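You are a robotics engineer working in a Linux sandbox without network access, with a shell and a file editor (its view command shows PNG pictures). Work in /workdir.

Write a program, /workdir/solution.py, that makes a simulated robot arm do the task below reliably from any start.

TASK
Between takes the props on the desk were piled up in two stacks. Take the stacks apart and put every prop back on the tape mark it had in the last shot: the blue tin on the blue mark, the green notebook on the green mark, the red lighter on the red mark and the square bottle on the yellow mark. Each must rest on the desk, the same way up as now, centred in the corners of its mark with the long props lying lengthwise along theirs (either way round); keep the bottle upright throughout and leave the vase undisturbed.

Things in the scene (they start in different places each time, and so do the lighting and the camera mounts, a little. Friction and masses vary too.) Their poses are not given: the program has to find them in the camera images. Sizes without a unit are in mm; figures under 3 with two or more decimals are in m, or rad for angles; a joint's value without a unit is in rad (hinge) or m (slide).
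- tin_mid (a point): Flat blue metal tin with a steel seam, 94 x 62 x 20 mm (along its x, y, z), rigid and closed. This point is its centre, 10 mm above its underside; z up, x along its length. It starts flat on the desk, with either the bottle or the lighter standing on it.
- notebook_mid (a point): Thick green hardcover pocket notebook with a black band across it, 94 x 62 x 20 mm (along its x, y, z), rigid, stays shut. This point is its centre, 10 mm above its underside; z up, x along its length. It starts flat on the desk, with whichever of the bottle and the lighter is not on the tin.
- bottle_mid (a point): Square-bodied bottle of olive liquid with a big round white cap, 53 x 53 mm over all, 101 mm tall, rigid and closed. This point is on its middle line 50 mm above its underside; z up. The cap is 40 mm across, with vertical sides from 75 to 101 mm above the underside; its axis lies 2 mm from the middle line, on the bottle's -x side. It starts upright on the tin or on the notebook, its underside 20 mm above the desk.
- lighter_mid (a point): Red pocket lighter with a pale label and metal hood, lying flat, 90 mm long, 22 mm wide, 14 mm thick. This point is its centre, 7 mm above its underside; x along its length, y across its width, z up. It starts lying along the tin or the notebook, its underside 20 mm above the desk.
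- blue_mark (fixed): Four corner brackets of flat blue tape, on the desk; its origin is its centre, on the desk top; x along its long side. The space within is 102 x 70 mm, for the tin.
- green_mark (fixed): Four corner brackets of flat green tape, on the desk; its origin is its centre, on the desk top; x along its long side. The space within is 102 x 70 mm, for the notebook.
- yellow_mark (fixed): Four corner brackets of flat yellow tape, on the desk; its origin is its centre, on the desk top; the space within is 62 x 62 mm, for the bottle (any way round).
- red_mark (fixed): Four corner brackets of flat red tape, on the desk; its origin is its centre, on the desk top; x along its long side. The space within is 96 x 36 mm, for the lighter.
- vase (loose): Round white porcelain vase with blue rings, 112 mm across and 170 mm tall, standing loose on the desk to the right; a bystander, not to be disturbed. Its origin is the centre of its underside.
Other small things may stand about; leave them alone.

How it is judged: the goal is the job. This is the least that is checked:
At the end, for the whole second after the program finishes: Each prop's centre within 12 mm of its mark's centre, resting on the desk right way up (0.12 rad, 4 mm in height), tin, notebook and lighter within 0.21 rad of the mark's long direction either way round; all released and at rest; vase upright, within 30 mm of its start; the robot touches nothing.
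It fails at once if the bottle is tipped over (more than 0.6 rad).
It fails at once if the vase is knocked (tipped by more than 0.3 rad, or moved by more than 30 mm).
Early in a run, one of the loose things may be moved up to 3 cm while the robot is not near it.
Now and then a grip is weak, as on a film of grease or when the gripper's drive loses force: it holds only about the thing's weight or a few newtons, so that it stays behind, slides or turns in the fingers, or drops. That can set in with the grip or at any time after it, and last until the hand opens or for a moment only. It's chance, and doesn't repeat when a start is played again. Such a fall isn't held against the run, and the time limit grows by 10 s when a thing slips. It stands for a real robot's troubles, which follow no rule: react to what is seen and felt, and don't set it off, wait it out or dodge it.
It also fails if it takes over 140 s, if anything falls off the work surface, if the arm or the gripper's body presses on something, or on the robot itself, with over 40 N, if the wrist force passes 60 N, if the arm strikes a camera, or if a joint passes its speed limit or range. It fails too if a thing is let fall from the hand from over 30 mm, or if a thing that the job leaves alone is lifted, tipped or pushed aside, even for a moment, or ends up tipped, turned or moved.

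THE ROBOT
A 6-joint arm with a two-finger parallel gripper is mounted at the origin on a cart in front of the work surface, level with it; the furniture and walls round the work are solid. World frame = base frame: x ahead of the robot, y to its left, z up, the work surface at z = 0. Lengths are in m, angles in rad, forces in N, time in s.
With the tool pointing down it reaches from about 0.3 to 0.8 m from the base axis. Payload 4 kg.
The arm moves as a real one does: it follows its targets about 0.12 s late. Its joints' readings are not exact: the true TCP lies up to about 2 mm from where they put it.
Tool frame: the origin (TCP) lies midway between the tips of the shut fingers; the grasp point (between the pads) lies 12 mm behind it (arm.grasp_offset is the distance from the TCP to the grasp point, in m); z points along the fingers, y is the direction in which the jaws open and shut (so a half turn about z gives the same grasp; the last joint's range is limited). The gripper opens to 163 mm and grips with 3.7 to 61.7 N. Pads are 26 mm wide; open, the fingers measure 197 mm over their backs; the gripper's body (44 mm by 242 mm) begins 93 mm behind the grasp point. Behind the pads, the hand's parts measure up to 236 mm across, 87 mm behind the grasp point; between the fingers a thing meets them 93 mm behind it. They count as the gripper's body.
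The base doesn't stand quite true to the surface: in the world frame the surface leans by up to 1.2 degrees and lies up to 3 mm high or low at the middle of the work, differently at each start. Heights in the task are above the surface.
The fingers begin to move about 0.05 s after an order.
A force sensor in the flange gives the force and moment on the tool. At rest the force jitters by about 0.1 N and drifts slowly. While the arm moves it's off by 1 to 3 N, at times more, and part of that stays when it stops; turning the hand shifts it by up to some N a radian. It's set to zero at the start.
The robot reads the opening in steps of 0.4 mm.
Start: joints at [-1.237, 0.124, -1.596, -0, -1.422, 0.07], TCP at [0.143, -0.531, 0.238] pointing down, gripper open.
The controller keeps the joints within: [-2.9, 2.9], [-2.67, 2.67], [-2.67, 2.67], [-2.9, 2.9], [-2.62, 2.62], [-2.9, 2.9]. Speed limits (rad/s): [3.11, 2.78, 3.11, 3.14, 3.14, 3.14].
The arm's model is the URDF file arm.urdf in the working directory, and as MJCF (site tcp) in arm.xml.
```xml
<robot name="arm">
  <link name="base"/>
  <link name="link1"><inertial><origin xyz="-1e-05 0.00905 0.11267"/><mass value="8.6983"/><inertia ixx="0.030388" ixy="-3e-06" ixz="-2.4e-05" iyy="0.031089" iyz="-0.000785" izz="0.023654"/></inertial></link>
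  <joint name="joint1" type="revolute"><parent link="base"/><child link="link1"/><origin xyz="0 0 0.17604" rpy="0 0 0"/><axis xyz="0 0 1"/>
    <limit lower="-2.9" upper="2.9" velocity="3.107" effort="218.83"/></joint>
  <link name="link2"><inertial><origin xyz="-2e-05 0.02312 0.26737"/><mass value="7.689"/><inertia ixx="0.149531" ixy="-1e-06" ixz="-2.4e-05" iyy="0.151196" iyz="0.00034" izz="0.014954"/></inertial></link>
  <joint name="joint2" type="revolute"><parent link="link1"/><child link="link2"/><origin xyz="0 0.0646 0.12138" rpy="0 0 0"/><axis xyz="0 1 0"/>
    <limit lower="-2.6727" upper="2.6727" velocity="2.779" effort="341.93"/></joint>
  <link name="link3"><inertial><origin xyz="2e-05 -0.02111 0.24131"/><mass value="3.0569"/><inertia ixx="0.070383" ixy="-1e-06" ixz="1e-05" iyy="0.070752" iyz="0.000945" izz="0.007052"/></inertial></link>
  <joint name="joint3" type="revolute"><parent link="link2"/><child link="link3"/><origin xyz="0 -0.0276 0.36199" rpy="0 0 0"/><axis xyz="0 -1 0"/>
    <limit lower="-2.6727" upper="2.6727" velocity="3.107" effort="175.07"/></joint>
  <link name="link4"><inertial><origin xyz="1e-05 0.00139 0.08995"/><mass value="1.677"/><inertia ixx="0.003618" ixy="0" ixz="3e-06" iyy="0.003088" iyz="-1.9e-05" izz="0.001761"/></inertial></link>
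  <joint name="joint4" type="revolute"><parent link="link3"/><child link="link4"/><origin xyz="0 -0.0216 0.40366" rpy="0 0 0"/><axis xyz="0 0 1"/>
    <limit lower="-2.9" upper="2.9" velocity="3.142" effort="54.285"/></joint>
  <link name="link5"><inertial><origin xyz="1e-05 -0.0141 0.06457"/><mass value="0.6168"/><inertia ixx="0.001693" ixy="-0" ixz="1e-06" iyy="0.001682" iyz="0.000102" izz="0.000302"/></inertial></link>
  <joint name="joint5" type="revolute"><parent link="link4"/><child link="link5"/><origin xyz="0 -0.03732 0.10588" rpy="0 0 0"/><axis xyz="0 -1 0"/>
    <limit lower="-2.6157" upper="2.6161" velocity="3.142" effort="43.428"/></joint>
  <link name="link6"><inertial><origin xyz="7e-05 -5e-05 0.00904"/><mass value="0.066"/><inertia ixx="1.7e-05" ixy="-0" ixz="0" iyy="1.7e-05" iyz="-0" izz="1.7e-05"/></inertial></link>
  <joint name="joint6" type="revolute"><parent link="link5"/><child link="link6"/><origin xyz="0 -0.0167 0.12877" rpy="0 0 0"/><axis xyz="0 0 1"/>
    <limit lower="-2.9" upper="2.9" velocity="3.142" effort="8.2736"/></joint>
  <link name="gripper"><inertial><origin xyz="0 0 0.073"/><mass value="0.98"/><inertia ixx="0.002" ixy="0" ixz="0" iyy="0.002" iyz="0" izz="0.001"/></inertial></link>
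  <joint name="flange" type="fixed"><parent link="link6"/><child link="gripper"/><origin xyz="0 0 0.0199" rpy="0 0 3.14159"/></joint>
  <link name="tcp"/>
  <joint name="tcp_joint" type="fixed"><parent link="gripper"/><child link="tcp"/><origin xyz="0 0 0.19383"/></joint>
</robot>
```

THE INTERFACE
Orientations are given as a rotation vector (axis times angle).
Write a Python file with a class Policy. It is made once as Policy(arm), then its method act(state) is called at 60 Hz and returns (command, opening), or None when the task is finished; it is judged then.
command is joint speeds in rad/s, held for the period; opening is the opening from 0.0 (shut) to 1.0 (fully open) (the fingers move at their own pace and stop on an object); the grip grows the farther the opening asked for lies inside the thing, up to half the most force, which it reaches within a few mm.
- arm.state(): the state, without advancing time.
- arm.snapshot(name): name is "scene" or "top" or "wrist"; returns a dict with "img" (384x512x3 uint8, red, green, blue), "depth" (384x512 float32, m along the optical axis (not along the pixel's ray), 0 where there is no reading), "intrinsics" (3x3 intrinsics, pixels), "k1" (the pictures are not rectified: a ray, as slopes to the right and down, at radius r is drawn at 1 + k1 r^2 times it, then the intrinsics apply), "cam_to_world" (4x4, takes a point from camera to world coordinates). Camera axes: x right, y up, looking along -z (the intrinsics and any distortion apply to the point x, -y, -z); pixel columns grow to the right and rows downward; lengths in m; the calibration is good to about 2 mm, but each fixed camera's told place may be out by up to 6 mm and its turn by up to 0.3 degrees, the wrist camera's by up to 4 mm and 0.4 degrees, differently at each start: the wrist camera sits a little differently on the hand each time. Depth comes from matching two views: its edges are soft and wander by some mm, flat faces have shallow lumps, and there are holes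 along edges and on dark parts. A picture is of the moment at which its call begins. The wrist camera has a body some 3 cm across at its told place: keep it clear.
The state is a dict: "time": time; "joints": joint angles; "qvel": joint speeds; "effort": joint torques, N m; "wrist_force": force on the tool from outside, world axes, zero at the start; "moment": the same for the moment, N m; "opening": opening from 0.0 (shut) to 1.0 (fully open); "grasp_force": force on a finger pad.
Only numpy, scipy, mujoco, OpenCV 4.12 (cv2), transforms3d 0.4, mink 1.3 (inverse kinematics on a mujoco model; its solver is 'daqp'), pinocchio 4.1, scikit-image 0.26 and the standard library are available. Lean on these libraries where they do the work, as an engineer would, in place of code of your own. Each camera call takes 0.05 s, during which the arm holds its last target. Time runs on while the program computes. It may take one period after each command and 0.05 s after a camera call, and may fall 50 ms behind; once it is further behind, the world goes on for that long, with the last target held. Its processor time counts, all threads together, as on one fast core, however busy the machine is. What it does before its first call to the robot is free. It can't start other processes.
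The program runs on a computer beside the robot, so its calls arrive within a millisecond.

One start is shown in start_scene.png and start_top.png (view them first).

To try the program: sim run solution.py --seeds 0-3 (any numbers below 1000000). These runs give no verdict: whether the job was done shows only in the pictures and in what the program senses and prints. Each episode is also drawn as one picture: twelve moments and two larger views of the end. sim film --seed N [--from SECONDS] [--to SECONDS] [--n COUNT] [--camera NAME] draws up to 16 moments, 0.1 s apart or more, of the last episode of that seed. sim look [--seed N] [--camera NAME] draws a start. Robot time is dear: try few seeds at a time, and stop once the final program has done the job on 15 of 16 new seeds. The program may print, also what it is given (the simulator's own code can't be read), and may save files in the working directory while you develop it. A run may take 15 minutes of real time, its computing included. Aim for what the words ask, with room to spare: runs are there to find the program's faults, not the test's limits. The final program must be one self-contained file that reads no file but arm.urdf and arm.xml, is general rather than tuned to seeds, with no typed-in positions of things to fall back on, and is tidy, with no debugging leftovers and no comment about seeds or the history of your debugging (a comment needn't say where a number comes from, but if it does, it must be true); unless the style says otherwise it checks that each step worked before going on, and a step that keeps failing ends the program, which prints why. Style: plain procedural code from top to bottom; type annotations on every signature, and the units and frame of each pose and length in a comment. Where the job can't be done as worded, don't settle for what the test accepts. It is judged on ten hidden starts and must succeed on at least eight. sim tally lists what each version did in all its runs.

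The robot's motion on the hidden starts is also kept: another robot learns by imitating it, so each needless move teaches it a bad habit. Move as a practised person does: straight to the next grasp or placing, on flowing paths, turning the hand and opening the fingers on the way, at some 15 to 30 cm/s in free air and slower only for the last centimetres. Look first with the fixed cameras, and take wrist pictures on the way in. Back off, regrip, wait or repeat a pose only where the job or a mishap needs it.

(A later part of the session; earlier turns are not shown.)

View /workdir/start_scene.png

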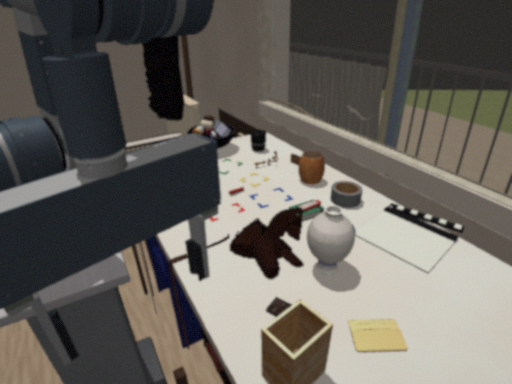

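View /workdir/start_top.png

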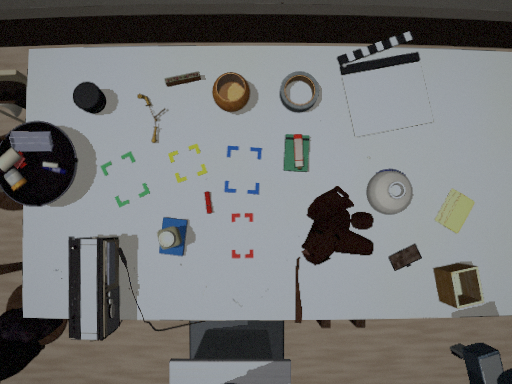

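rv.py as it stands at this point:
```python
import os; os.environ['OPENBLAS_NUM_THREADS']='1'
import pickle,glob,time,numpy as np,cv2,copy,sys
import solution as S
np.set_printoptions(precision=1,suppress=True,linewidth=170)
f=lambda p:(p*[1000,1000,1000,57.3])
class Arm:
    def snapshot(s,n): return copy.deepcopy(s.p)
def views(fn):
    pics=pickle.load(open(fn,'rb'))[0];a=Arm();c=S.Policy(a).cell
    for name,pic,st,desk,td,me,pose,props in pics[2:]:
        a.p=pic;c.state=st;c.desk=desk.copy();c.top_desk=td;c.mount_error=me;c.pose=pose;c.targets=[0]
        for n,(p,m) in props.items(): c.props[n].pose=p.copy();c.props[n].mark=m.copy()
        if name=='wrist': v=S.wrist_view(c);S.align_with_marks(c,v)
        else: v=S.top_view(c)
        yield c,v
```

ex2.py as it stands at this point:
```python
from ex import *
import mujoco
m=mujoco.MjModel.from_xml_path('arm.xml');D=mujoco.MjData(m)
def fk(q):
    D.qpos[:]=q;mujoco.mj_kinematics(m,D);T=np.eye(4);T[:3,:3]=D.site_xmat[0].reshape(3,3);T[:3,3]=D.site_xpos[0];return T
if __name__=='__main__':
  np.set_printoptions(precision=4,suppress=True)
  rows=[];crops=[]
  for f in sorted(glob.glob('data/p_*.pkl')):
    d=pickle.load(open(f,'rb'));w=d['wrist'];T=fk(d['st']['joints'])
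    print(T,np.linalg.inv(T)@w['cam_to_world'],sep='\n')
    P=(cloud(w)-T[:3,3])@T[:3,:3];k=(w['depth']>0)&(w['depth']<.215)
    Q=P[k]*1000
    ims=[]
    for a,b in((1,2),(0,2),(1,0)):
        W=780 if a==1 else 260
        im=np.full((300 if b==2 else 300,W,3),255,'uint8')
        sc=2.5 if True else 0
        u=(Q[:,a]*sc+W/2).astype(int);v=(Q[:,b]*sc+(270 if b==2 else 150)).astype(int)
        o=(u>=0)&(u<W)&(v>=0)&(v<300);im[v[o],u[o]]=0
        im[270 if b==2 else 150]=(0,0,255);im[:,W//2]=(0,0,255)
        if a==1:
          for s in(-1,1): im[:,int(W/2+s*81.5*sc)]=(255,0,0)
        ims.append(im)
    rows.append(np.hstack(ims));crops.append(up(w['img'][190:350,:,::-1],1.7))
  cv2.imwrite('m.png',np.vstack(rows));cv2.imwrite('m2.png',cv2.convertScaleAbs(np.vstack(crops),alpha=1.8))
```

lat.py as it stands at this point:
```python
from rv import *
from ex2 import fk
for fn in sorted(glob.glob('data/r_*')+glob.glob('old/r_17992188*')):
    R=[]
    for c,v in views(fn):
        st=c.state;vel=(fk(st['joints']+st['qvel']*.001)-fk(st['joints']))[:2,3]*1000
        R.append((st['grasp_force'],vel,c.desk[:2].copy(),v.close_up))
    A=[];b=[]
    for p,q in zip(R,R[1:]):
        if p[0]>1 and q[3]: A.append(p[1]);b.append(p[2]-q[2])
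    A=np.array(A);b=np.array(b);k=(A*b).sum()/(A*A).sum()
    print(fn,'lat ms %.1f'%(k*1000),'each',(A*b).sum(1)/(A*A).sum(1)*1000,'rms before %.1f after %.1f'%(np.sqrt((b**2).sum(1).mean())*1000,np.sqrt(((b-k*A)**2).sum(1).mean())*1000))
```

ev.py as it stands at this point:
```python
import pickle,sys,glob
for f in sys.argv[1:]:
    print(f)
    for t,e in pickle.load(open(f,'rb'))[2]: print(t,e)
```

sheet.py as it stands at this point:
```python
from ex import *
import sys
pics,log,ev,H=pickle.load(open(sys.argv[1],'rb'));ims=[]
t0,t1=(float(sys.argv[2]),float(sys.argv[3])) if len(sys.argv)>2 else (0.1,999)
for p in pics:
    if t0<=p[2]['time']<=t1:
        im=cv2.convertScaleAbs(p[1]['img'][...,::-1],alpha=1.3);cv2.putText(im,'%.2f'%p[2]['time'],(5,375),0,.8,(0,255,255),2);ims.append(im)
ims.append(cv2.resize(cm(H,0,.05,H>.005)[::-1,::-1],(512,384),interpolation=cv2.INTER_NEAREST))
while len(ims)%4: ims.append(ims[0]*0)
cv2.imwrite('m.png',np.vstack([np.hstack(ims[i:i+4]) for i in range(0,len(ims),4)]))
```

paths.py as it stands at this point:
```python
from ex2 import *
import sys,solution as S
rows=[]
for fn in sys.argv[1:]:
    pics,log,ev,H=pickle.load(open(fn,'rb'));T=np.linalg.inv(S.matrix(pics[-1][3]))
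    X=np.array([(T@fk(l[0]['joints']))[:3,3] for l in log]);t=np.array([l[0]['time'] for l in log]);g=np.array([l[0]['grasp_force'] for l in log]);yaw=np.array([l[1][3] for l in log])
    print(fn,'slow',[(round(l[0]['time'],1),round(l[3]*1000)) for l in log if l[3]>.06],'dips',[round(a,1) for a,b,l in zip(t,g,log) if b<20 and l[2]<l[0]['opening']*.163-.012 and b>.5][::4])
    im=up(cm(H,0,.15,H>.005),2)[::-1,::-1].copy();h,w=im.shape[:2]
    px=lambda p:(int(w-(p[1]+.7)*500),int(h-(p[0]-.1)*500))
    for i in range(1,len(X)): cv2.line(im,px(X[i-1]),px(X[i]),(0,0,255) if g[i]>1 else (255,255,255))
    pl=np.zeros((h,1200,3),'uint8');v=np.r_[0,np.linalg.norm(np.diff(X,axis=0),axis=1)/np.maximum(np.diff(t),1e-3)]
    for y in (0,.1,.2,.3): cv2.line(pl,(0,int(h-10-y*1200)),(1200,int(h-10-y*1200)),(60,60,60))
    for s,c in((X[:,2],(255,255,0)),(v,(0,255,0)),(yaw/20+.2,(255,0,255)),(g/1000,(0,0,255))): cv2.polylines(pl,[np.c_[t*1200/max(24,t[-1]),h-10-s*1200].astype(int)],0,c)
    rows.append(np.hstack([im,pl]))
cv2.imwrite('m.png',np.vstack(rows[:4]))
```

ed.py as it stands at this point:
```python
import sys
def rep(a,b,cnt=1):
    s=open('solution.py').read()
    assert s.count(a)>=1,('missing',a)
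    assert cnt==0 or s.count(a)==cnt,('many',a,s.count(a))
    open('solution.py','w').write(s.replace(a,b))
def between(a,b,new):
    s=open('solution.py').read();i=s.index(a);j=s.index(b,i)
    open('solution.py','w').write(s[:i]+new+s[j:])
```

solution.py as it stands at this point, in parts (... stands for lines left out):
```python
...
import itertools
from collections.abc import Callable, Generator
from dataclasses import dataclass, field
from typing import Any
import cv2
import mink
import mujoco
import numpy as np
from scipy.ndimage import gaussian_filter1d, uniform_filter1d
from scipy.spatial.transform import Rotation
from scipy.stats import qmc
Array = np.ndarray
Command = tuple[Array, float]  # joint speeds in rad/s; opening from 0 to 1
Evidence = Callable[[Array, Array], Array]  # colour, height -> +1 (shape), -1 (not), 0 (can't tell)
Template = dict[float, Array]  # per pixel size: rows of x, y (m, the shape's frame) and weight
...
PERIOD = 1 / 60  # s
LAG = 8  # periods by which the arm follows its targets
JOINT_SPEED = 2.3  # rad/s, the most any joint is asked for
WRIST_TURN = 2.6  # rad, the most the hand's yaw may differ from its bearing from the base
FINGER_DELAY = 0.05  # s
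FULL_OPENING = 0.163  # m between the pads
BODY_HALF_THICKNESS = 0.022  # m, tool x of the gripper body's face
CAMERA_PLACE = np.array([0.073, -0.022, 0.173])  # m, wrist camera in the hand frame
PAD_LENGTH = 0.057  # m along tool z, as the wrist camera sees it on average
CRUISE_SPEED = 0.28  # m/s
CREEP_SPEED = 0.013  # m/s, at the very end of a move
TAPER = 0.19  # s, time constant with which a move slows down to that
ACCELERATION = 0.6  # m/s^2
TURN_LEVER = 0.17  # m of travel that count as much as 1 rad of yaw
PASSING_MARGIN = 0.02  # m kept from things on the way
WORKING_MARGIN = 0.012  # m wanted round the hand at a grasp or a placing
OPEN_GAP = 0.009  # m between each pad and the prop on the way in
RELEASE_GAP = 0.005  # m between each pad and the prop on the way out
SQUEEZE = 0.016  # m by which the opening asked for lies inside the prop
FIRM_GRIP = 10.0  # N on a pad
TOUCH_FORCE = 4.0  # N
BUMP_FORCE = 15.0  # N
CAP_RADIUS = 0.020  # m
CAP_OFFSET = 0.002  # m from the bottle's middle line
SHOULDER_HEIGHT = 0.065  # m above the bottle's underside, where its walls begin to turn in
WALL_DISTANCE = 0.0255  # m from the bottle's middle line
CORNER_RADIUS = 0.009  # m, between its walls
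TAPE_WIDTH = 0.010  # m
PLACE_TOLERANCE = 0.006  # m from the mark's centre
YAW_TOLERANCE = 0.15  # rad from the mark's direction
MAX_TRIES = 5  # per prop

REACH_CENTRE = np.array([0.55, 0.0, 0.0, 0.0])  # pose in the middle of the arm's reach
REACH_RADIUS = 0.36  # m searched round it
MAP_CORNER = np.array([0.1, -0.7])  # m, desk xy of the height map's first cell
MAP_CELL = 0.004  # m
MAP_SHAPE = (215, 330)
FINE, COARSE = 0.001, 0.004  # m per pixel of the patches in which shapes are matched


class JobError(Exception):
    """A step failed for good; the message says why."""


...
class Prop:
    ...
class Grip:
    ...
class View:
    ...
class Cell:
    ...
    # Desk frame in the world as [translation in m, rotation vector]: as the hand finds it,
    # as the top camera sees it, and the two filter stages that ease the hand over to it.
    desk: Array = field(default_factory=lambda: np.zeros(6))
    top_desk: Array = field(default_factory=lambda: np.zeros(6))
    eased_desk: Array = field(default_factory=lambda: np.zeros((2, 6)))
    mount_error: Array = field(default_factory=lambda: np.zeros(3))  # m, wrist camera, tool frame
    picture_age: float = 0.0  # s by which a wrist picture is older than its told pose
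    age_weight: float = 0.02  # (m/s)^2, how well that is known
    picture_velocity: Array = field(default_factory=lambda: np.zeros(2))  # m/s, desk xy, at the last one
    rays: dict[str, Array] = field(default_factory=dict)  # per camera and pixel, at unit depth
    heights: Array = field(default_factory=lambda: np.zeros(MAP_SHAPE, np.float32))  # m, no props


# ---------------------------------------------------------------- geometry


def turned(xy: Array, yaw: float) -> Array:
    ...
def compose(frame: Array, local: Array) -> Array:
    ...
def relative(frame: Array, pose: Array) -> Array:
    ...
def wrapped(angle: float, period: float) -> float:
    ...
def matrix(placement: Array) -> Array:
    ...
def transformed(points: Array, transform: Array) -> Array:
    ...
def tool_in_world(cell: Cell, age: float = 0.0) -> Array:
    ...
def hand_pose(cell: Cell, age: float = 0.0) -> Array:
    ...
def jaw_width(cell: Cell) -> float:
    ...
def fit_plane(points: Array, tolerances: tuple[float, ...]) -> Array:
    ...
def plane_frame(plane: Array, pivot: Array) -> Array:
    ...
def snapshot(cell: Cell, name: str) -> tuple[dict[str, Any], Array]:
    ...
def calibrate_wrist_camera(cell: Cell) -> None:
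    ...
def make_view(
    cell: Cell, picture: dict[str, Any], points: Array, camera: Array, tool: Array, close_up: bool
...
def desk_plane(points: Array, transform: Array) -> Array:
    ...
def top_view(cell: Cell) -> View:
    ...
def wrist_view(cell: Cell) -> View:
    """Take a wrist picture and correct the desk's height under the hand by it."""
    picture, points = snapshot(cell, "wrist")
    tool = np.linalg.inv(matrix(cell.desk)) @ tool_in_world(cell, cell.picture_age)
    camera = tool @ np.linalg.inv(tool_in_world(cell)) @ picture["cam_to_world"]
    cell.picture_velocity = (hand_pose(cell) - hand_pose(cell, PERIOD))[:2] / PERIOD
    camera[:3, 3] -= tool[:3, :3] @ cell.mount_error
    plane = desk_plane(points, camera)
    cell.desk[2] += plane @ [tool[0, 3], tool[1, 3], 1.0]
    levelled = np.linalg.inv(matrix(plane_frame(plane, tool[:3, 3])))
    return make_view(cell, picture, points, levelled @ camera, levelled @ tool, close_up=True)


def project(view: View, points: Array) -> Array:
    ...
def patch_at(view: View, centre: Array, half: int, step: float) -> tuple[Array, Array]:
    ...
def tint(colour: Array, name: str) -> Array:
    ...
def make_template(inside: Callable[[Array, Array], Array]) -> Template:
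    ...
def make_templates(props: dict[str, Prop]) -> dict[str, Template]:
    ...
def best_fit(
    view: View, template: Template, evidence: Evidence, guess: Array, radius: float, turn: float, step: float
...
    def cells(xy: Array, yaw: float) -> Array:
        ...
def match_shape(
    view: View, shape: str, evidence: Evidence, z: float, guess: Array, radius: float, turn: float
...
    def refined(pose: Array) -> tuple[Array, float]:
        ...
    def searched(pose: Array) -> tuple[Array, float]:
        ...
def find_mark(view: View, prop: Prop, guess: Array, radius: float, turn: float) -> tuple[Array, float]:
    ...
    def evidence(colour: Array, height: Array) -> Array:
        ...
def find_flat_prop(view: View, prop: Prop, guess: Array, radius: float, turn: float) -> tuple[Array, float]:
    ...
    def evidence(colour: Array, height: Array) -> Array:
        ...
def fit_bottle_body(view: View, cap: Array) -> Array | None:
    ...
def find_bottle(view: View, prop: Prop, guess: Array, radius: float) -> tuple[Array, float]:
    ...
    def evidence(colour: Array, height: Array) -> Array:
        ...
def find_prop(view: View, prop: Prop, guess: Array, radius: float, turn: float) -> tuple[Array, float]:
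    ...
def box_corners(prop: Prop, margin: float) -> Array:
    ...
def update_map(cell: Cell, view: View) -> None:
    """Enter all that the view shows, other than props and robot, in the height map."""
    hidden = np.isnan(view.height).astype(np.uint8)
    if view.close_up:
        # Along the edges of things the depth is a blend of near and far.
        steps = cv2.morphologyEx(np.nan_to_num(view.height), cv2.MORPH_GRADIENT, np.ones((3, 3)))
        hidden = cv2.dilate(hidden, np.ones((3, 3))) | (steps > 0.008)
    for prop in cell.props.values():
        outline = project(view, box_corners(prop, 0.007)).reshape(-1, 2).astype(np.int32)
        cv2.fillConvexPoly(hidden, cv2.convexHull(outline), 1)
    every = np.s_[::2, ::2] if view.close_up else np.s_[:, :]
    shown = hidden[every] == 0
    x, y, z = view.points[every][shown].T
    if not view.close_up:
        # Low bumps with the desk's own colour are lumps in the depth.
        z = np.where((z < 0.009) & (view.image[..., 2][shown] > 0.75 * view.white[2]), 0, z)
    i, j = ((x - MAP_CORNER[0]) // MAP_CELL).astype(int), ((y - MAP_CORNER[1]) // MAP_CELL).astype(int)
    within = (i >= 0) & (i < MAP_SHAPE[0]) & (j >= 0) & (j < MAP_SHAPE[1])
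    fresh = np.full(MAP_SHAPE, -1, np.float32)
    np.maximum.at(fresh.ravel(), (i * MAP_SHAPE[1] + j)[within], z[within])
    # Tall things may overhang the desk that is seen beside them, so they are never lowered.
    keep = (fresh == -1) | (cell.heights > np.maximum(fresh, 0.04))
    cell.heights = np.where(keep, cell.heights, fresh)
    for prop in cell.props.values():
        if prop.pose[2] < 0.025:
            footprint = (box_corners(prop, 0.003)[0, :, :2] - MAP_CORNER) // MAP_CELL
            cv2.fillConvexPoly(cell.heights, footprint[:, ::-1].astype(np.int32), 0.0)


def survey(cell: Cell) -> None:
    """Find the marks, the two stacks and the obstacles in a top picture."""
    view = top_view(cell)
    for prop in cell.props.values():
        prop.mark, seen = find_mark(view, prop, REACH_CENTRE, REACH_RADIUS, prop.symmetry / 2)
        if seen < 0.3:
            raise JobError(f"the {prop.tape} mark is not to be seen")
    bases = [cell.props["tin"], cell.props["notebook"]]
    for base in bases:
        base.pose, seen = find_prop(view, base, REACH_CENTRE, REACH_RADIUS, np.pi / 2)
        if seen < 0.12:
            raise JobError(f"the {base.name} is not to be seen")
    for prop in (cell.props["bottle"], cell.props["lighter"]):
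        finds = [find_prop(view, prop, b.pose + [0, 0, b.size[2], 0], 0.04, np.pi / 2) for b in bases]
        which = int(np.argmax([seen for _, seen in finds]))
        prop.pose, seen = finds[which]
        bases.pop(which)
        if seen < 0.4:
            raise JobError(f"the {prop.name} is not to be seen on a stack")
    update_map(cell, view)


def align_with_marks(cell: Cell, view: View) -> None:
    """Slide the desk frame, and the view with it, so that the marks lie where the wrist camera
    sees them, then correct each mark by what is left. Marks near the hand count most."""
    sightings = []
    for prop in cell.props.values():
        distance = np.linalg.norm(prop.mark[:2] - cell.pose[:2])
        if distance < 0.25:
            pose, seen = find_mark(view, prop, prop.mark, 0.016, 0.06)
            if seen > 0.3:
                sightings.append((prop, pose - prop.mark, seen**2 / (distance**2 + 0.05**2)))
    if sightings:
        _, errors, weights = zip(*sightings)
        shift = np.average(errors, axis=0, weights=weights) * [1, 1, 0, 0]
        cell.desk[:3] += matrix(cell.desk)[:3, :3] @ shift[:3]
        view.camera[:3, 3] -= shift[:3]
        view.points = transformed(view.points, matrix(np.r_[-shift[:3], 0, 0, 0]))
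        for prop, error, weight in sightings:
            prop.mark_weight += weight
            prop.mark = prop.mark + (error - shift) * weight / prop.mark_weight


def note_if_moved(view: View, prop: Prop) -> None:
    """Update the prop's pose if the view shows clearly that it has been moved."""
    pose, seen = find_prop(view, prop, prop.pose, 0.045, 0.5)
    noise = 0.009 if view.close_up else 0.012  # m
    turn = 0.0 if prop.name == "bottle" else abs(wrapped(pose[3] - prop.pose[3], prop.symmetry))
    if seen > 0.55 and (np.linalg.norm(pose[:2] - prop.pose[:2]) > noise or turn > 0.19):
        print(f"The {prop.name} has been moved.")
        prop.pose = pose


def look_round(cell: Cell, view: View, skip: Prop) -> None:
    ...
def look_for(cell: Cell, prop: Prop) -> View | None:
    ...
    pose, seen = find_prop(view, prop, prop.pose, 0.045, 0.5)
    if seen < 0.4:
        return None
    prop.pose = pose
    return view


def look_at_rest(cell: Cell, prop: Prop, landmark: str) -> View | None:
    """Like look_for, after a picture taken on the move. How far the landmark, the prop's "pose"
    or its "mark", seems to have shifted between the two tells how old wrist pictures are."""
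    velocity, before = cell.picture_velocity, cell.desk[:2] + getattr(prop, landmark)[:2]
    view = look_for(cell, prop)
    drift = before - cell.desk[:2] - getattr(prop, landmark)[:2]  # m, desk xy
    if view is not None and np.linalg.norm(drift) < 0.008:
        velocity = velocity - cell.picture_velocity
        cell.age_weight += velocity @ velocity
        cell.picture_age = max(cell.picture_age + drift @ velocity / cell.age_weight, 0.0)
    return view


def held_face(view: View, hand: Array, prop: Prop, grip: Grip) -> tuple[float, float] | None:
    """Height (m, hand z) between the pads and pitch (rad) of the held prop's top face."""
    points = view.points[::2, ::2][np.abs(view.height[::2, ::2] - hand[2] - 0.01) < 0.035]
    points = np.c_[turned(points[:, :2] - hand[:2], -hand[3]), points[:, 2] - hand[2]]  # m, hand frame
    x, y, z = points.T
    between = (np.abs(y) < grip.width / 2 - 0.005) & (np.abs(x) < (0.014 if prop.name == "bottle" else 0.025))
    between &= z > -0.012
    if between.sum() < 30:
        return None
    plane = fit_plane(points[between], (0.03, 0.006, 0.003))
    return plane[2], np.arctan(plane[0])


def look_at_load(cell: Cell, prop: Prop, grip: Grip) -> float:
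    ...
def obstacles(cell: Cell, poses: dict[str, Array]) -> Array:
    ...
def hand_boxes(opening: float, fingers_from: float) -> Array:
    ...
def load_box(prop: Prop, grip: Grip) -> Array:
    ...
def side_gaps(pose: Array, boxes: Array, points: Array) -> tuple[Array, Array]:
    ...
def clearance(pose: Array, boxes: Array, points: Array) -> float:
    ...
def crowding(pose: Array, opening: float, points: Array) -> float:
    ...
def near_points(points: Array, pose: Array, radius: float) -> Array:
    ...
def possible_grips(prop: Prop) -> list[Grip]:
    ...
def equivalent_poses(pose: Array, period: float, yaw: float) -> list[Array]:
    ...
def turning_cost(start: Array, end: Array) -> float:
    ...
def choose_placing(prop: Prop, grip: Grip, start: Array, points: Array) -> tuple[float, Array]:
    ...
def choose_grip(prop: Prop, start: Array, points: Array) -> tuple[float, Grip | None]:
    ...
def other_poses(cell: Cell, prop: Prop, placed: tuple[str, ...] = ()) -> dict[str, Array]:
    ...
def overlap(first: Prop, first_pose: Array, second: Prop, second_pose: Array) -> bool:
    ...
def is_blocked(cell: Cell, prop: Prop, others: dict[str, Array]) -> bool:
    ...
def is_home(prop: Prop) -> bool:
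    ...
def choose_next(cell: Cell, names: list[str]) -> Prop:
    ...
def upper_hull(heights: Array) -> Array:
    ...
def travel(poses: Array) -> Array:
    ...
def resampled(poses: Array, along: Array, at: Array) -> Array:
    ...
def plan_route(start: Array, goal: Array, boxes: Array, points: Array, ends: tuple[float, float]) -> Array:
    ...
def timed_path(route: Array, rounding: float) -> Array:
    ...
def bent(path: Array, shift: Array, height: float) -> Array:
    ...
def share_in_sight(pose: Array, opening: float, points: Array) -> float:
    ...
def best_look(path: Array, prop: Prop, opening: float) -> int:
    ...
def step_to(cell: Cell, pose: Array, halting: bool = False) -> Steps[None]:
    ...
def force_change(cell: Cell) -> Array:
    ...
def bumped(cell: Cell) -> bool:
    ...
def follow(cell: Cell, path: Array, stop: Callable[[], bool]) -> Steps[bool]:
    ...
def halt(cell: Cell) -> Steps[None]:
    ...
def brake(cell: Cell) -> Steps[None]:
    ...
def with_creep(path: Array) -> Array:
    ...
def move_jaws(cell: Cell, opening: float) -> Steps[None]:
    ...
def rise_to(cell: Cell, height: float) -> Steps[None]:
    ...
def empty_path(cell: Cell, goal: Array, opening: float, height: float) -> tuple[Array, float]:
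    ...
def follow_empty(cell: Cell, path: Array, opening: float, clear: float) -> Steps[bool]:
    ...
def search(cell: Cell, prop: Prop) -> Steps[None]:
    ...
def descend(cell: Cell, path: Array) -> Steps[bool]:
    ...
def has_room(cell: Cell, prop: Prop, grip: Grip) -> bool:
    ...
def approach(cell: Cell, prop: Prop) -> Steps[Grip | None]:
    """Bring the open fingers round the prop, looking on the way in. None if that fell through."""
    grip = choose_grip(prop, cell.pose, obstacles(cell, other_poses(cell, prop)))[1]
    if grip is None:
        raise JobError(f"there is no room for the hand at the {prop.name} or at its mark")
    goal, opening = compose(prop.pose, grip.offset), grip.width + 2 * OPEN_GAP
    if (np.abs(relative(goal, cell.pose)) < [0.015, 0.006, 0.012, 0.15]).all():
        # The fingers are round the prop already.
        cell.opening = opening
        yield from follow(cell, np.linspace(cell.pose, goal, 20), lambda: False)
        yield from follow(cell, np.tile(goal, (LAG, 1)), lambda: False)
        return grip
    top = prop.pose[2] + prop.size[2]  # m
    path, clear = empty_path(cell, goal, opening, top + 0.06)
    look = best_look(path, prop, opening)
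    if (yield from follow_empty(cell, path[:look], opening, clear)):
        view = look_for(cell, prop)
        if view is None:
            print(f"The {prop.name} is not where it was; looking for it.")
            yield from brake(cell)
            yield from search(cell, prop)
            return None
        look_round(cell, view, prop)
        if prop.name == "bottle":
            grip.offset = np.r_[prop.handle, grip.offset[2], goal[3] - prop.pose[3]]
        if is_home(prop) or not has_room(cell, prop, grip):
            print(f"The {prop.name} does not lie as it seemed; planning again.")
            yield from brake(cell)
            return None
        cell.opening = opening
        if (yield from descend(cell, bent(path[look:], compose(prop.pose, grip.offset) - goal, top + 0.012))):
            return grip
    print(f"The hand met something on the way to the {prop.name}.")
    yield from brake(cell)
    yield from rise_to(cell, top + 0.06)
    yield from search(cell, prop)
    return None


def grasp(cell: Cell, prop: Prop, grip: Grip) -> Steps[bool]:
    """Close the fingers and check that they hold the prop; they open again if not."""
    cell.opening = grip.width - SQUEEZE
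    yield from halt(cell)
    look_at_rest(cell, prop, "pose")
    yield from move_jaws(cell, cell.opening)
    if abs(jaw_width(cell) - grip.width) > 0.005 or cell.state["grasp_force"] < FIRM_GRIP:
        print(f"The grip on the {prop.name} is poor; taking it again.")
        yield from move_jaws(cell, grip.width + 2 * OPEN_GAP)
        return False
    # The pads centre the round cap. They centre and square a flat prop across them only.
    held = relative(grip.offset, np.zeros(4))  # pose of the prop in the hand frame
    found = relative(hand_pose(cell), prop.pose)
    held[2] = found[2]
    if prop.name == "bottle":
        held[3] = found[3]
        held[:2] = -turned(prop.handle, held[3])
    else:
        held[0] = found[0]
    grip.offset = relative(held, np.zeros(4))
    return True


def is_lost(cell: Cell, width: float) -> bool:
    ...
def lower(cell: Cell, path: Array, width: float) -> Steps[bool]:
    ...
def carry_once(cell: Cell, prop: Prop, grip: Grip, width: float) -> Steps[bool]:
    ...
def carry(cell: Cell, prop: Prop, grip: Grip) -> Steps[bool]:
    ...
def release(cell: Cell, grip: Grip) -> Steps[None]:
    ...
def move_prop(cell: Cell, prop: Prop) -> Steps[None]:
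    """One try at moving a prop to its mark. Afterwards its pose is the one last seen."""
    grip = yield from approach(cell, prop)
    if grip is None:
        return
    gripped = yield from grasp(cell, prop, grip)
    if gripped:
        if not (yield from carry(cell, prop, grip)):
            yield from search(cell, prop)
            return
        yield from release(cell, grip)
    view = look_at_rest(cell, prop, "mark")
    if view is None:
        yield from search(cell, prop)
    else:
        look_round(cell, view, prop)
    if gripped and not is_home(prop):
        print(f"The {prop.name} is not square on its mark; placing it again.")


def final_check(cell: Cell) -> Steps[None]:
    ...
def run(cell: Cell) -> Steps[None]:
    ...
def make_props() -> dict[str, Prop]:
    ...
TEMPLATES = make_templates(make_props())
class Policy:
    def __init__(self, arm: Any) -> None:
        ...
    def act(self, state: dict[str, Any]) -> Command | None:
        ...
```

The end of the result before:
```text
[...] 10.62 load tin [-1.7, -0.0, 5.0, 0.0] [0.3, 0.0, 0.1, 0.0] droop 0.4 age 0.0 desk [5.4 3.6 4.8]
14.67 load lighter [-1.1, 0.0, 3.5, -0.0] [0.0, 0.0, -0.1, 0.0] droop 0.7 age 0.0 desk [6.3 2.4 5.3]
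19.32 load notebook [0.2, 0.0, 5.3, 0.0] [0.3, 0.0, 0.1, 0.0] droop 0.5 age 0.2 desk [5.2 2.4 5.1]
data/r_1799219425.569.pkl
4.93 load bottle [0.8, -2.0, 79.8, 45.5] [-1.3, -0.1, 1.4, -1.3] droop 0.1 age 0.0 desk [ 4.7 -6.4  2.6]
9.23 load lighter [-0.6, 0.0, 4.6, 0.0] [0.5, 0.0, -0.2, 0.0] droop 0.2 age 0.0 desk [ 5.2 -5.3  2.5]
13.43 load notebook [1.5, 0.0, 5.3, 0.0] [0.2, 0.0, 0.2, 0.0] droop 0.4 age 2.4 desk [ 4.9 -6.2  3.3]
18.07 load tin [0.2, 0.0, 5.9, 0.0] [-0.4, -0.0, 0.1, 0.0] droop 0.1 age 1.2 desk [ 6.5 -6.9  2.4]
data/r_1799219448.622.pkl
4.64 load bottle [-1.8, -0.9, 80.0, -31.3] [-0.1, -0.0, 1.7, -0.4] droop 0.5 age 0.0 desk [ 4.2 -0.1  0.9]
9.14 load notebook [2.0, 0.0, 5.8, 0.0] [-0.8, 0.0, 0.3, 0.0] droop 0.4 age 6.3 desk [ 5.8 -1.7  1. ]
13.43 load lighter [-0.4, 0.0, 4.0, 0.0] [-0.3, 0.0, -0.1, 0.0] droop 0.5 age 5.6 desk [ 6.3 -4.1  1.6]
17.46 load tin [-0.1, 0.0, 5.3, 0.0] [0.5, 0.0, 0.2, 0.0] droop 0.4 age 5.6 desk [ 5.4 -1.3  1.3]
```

```bash
cd /workdir; cat > lat.py <<'E'
from rv import *
from ex2 import fk
W=[0];_fm=S.find_mark
def fm(*a):
    r=_fm(*a);W[0]=max(W[0],r[1]);return r
S.find_mark=fm
for fn in sorted(glob.glob('data/r_*')+glob.glob('old/r_17992192*')):
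    R=[]
    for c,v in views(fn):
        st=c.state;vel=(fk(st['joints']+st['qvel']*.001)-fk(st['joints']))[:2,3]*1000
        R.append((st['grasp_force'],vel,c.desk[:2].copy(),v.close_up,W[0]));W[0]=0
    print(fn,*['%s %.0f(%.2f,%.2f,%.2f)'%('L' if p[0]>1 else 'g',(p[2]-q[2])@p[1]/(p[1]@p[1])*1000,np.linalg.norm(p[1]),p[4],q[4]) for p,q in zip(R,R[1:]) if np.linalg.norm(p[1])>.08 and np.linalg.norm(q[1])<.03 and q[3]])
E
python lat.py; python ev.py data/r_1799219365.713.pkl | awk '$1>15'; python sheet.py data/r_1799219365.713.pkl 14 30; cp m.png m2.png; python paths.py data/r_1799219365.713.pkl data/r_1799219378.117.pkl >/dev/null
```

View /workdir/m.png

```text
data/r_1799219347.998.pkl g 3(0.27,0.86,0.90) L -0(0.28,0.88,0.68) g 3(0.28,0.88,0.71) L 1(0.24,0.54,0.67) g 1(0.26,0.84,0.85) L 0(0.28,0.93,0.84) g 1(0.25,0.59,0.57) L 1(0.28,0.64,0.56)
data/r_1799219353.704.pkl g 0(0.24,0.37,0.40) L 1(0.26,0.73,0.70) g 2(0.23,0.90,0.92) L 1(0.28,0.84,0.84) g -0(0.22,0.90,0.49) L -2(0.27,0.71,0.49) g 1(0.27,0.33,0.00) L 3(0.28,0.63,0.60)
data/r_1799219365.713.pkl g -6(0.26,0.53,0.41) L -1(0.26,0.91,0.66) g -0(0.26,0.84,0.40) L 8(0.28,0.47,0.45) g -2(0.21,0.90,0.89) L 0(0.27,0.63,0.43) g 2(0.23,0.88,0.93) L 1(0.28,0.70,0.91)
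data/r_1799219378.117.pkl g -4(0.26,0.93,0.68) L -0(0.28,0.90,0.56) g 1(0.23,0.84,0.51) L 2(0.27,0.56,0.71) g -2(0.26,0.69,0.80) L 1(0.28,0.63,0.61) g 1(0.28,0.70,0.50) L 2(0.27,0.60,0.58)
data/r_1799219425.434.pkl g 3(0.27,0.91,0.41) L 0(0.27,0.83,0.85) g 0(0.26,0.42,0.00) L -3(0.27,0.49,0.59) g -1(0.27,0.94,0.92) L 0(0.28,0.95,0.71) g 1(0.27,0.52,0.50) L 1(0.28,0.55,0.52)
data/r_1799219425.569.pkl g -1(0.27,0.50,0.55) L 1(0.23,0.88,0.72) g -0(0.16,0.86,0.60) L 5(0.28,0.45,0.68) g 2(0.28,0.86,0.23) L 0(0.27,0.66,0.50) g 1(0.28,0.61,0.63) L 1(0.28,0.66,0.58)
data/r_1799219448.622.pkl g 8(0.27,0.82,0.45) L 11(0.28,0.39,0.55) g 5(0.27,0.52,0.22) L 12(0.28,0.55,0.85) g 12(0.28,0.69,0.96) L 12(0.23,0.90,0.69) g 13(0.28,0.65,0.69) L 12(0.26,0.76,0.49)
old/r_1799219270.068.pkl g 14(0.27,0.52,0.82) L 13(0.27,0.88,0.72) g 12(0.25,0.88,0.92) L 10(0.23,0.91,0.95) g 6(0.24,0.59,0.24) L 13(0.23,0.35,0.50) g 7(0.25,0.66,0.69) L 13(0.25,0.39,0.61)
data/r_1799219365.713.pkl
16.07    find tin [630.3, 119.2, 0.0, -19.5] d [-1.9, 0.7, 0.0, -0.0] seen 1.00 tomark 
16.23 grasp tin True w 61.8 F 30.8 [2.1, 0.0, 5.9, 0.0] rel [2.1, -0.6, 5.9, 0.0]
16.72 The tin slipped out of the fingers.
17.48    find tin [629.7, 118.3, 0.0, -19.6] d [-0.3, 0.2, 0.0, -0.3] seen 1.00 tomark 
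17.48    find notebook [486.9, 142.7, 0.0, -5.0] d [-0.0, -1.9, 0.0, 0.7] seen 0.30 tomark [2.8, 0.8, 0.0, 0.7]
17.48    find bottle [636.8, 258.7, 0.0, 33.8] d [-3.5, -6.3, 0.0, 23.1] seen 0.54 tomark [-2.5, -7.6, 0.0, 21.0]
17.48    find tin [629.5, 118.3, 0.0, -19.7] d [-0.2, 0.0, 0.0, -0.1] seen 1.00 tomark 
17.48    find notebook [487.1, 143.2, 0.0, -5.1] d [0.2, -1.4, 0.0, 0.5] seen 0.34 tomark [2.9, 1.3, 0.0, 0.6]
17.48    find bottle [636.6, 258.6, 0.0, 34.2] d [-3.7, -6.5, 0.0, 23.5] seen 0.53 tomark [-2.7, -7.8, 0.0, 21.3]
18.72    find tin [629.4, 118.6, 0.0, -19.7] d [-0.1, 0.3, 0.0, 0.0] seen 1.00 tomark 
18.88 grasp tin True w 61.8 F 30.8 [-0.2, 0.0, 5.8, -0.0] rel [-0.2, 0.4, 5.8, -0.0]
19.63 load tin [-0.2, 0.0, 5.8, -0.0] [-0.1, 0.0, 0.1, 0.0] droop 0.5 age 1.6 desk [-1.   4.4  1. ]
20.43 release hand-z minus grip-z 1.8 target -0.7 dF [0.3 0.2 1.3] F 30.8 track [0.3, -0.1, 2.5, 0.1]
20.6    find tin [658.8, -20.3, 0.0, -7.6] d [0.4, -0.0, 0.0, -0.1] seen 0.99 tomark [0.8, -0.1, 0.0, -0.1]
20.6    find lighter [671.6, -162.9, 0.0, 20.0] d [1.3, 1.6, 0.0, -0.1] seen 0.95 tomark [1.7, 1.5, 0.0, 1.1]
21.55    find tin [657.8, -21.4, 0.0, -7.8] d [-1.1, -1.0, 0.0, -0.2] seen 0.34 tomark [-0.3, -1.1, 0.0, -0.2]
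21.55    find notebook [488.2, 145.7, 0.0, -7.1] d [1.2, 1.0, 0.0, -1.5] seen 0.44 tomark [4.0, 3.8, 0.0, -1.5]
21.55    find bottle [640.4, 265.3, 0.0, 10.7] d [0.0, 0.3, 0.0, 0.0] seen 0.96 tomark [1.0, -1.1, 0.0, -2.1]
21.55 All four props are on their marks.
```

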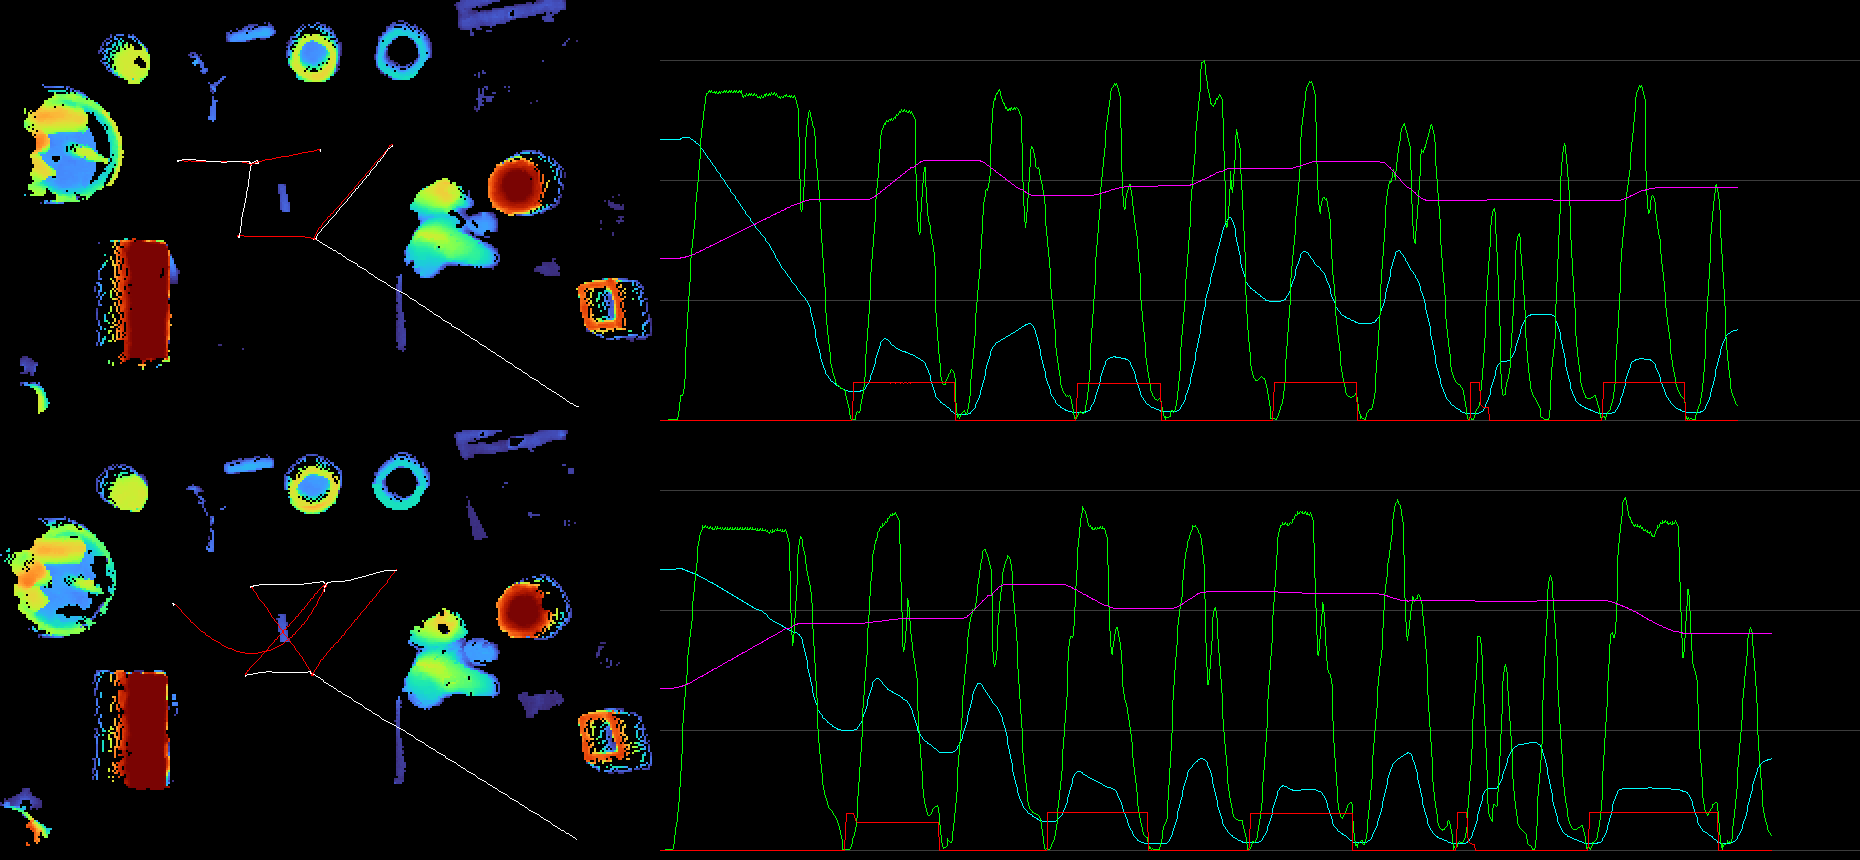

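```bash
cd /workdir; python - <<'E'
import pickle,glob,re
for f in sorted(glob.glob('old/r_*')+glob.glob('data/r_*')):
    for t,e in pickle.load(open(f,'rb'))[2]:
        m=re.search(r'd \[([^,]+), ([^,]+),.*seen (\S+)',e)
        if t>0 and m and float(m[1])**2+float(m[2])**2>49: print(f,t,e)
E
cat > e.py <<'E'
from ed import *
between('def look_at_rest','def held_face','')
rep('look_at_rest(cell, prop, "mark")','look_for(cell, prop)');rep('look_at_rest(cell, prop, "pose")','look_for(cell, prop)')
rep('''    cell.picture_velocity = (hand_pose(cell) - hand_pose(cell, PERIOD))[:2] / PERIOD
''','')
rep('''    picture_velocity: Array = field(default_factory=lambda: np.zeros(2))  # m/s, desk xy, at the last one
''','''    # The hand's velocity (m/s, desk xy) at the last wrist picture, if that showed any marks.
    picture_velocity: Array | None = None
''')
rep('age_weight: float = 0.02','age_weight: float = 0.01')
between('def align_with_marks','    sightings = []','''def learn_picture_age(cell: Cell, shift: Array | None) -> None:
    """If the marks seem to shift (m, desk xy; None if unseen) from a picture taken on the move to
    the next one at rest, the first showed an earlier moment than was thought."""
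    velocity = (hand_pose(cell) - hand_pose(cell, PERIOD))[:2] / PERIOD  # m/s, desk xy
    if shift is not None and cell.picture_velocity is not None and np.linalg.norm(velocity) < 0.04:
        change = velocity - cell.picture_velocity
        cell.age_weight += change @ change
        cell.picture_age = max(cell.picture_age + shift @ change / cell.age_weight, 0.0)
    cell.picture_velocity = None if shift is None else velocity


def align_with_marks(cell: Cell, view: View) -> None:
    """Slide the desk frame, and the view with it, so that the marks lie where the wrist camera
    sees them, then correct each mark by what is left. Marks near the hand count most."""
''')
between('    if sightings:','def note_if_moved','''    if not sightings:
        learn_picture_age(cell, None)
        return
    _, errors, weights = zip(*sightings)
    shift = np.average(errors, axis=0, weights=weights) * [1, 1, 0, 0]
    learn_picture_age(cell, shift[:2])
    cell.desk[:3] += matrix(cell.desk)[:3, :3] @ shift[:3]
    view.camera[:3, 3] -= shift[:3]
    view.points = transformed(view.points, matrix(np.r_[-shift[:3], 0, 0, 0]))
    for prop, error, weight in sightings:
        prop.mark_weight += weight
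        prop.mark = prop.mark + (error - shift) * weight / prop.mark_weight


''')
rep('''    if seen > 0.55 and (np''','''    if seen > (0.65 if is_home(prop) else 0.33) and (np''')
between('''    for prop in cell.props.values():
        if prop.pose[2] < 0.025''','def survey','''    for prop in cell.props.values():
        footprint = (box_corners(prop, PROP_HALO)[0, :, :2] - MAP_CORNER) // MAP_CELL
        cv2.fillConvexPoly(cell.heights, footprint[:, ::-1].astype(np.int32), 0.0)


''')
rep('box_corners(prop, 0.007)','box_corners(prop, PROP_HALO)')
rep('FINE, COARSE =','PROP_HALO = 0.007  # m round a prop that is left out of the height map\nFINE, COARSE =')
rep('''    if grip is None:
        raise JobError(f"there is no room for the hand at the {prop.name} or at its mark")
''','''    if grip is None:
        print(f"There seems to be no room for the hand at the {prop.name} or its mark; looking closer.")
        yield from search(cell, prop)
        return None
''')
E
python e.py
cat > inj_tail.py <<'E'

import random as _r
_R=_r.Random()
_sv=survey
def survey(cell):
    _sv(cell)
    top=cell.props[_R.choice(['bottle','lighter'])];base=min((cell.props[n] for n in('tin','notebook')),key=lambda b:np.linalg.norm(b.pose[:2]-top.pose[:2]))
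    a=_R.uniform(0,6.28);d=np.r_[.03*np.cos(a),.03*np.sin(a),0,_R.uniform(-.2,.2)]
    top.pose=top.pose+d;base.pose=base.pose+d;print('INJ shift',top.name,base.name,_f(d))
_DROP=[None];_N=[0]
_cy=carry
def carry(cell,prop,grip):
    if prop.name not in _N and _R.random()<.6:
        _N.append(prop.name);_DROP[0]=(cell.state['time']+_R.uniform(.45,1.2),jaw_width(cell)+.004);print('INJ drop',prop.name,round(_DROP[0][0],2))
    r=yield from _cy(cell,prop,grip);_DROP[0]=None;return r
_P2=Policy
class Policy(_P2):
    def act(s,st):
        r=_P2.act(s,st)
        if r is not None and _DROP[0] and 0<st['time']-_DROP[0][0]<.11: r=(r[0],_DROP[0][1]/FULL_OPENING)
        return r
E
cat > goi.sh <<'E'
mkdir -p old; mv data/r_* old/ 2>/dev/null
cat solution.py dbg_tail.py inj_tail.py > devi.py; sim run devi.py --seeds $1
E
sh goi.sh 30-35
```

```text
data/r_1799219365.713.pkl 17.48    find bottle [636.8, 258.7, 0.0, 33.8] d [-3.5, -6.3, 0.0, 23.1] seen 0.54 tomark [-2.5, -7.6, 0.0, 21.0]
data/r_1799219365.713.pkl 17.48    find bottle [636.6, 258.6, 0.0, 34.2] d [-3.7, -6.5, 0.0, 23.5] seen 0.53 tomark [-2.7, -7.8, 0.0, 21.3]
old/r_1799218807.943.pkl 2.83    find bottle [682.2, -151.8, 20.0, -11.2] d [7.1, -0.8, 0.0, 10.0] seen 0.44 tomark 
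seed 30: ran (28.14 s, 0.29 s of it while the program computed)
  peaks (forces smoothed over 0.04 s; joint_speed as a share of its limit): {'wrist_N': 8.6, 'joint_speed': 0.36}
  printed:
    [0.0] INJ shift lighter tin [-12.9, -27.1, 0.0, -3.4]
    [6.31] The tin has been moved.
    [6.31] The lighter has been moved.
    [13.07] INJ drop notebook 13.55
    [13.93] The notebook slipped out of the fingers.
    [20.84] INJ drop tin 21.66
    [22.02] The tin slipped out of the fingers.
    [26.79] All four props are on their marks.
    data/r_1799219618.218.pkl
    final tin [1.9, 0.4, 0.0, 0.0] notebook [-0.9, 2.2, 0.0, -0.3] lighter [1.2, 0.0, 0.0, -0.7] bottle [1.0, -0.8, 0.0, -0.8]
seed 31: ran (27.14 s, 0.16 s of it while the program computed)
  peaks (forces smoothed over 0.04 s; joint_speed as a share of its limit): {'wrist_N': 2.55, 'joint_speed': 0.37}
  printed:
    [0.0] INJ shift lighter notebook [20.8, 21.6, 0.0, 1.1]
    [3.81] The notebook has been moved.
    [3.81] The lighter has been moved.
    [18.89] INJ drop notebook 19.87
    [20.24] The notebook slipped out of the fingers.
    [22.76] The notebook is not square on its mark; placing it again.
    [23.73] The notebook is not square on its mark; placing it again.
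    [24.69] The notebook is not square on its mark; placing it again.
    [25.66] The notebook is not square on its mark; placing it again.
    [25.66] Stopping: the notebook is not on its mark after 5 tries.
    data/r_1799219605.218.pkl
    final tin [0.7, -0.8, 0.0, -0.3] notebook [10.1, 2.4, 0.0, 1.1] lighter [-0.1, -0.7, 0.0, -0.5] bottle [0.4, 1.6, 0.0, -1.2]
seed 32: ran (24.31 s, 0.38 s of it while the program computed)
  peaks (forces smoothed over 0.04 s; joint_speed as a share of its limit): {'wrist_N': 8.08, 'joint_speed': 0.33}
  printed:
    [0.0] INJ shift bottle notebook [25.8, 15.3, 0.0, -5.7]
    [7.39] The notebook has been moved.
    [12.74] INJ drop notebook 13.71
    [14.07] The notebook slipped out of the fingers.
    [22.86] All four props are on their marks.
    data/r_1799219613.739.pkl
    final tin [0.2, 0.2, 0.0, -0.2] notebook [0.9, 0.6, 0.0, -0.4] lighter [-0.0, 0.6, 0.0, -0.2] bottle [1.0, 4.4, 0.0, 0.8]
seed 33: ran (27.28 s, 0.33 s of it while the program computed)
  peaks (forces smoothed over 0.04 s; joint_speed as a share of its limit): {'wrist_N': 2.73, 'joint_speed': 0.27}
  printed:
    [0.0] INJ shift bottle tin [-25.0, 16.6, 0.0, 4.9]
    [5.13] INJ drop lighter 6.11
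    [6.48] The lighter slipped out of the fingers.
    [11.95] The tin has been moved.
    [18.43] INJ drop tin 19.41
    [19.78] The tin slipped out of the fingers.
    [25.93] All four props are on their marks.
    data/r_1799219618.619.pkl
    final tin [3.5, 2.6, 0.0, -0.9] notebook [0.3, 0.1, 0.0, -0.4] lighter [0.5, 0.0, 0.0, -0.1] bottle [0.5, 1.2, 0.0, -1.1]
seed 34: ran (25.43 s, 0.18 s of it while the program computed)
  peaks (forces smoothed over 0.04 s; joint_speed as a share of its limit): {'wrist_N': 15.07, 'joint_speed': 0.53}
  printed:
    [0.0] INJ shift lighter tin [29.9, 2.5, 0.0, -3.9]
    [6.03] The lighter has been moved.
    [7.08] The tin has been moved.
    [13.15] INJ drop tin 14.12
    [14.48] The tin slipped out of the fingers.
    [21.55] INJ drop notebook 22.75
    [24.08] All four props are on their marks.
    data/r_1799219659.225.pkl
    final tin [1.1, -0.1, 0.0, -0.2] notebook [2.1, -0.5, 0.0, -0.0] lighter [1.3, -1.6, 0.0, -1.3] bottle [0.2, 0.2, 0.0, 0.1]
seed 35: ran (1.53 s)
  peaks (forces smoothed over 0.04 s; joint_speed as a share of its limit): {'wrist_N': 0.31, 'joint_speed': 0.03}
  printed:
    [0.0] Stopping: the green mark is not to be seen.
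    data/r_1799219620.524.pkl
    final tin [-685.7, 173.1, 0.0, 17.2] notebook [-466.7, -139.6, 0.0, 23.3] lighter [0.0, 0.0, 0.0, 0.0] bottle [0.0, 0.0, 0.0, 0.0]
seed 30 drawn, picture: /workdir/pics/film_38_30.png
seed 31 drawn, picture: /workdir/pics/film_38_31.png
seed 32 drawn, picture: /workdir/pics/film_38_32.png
seed 33 drawn, picture: /workdir/pics/film_38_33.png
seed 34 drawn, picture: /workdir/pics/film_38_34.png
seed 35 drawn, picture: /workdir/pics/film_38_35.png
6 run
```

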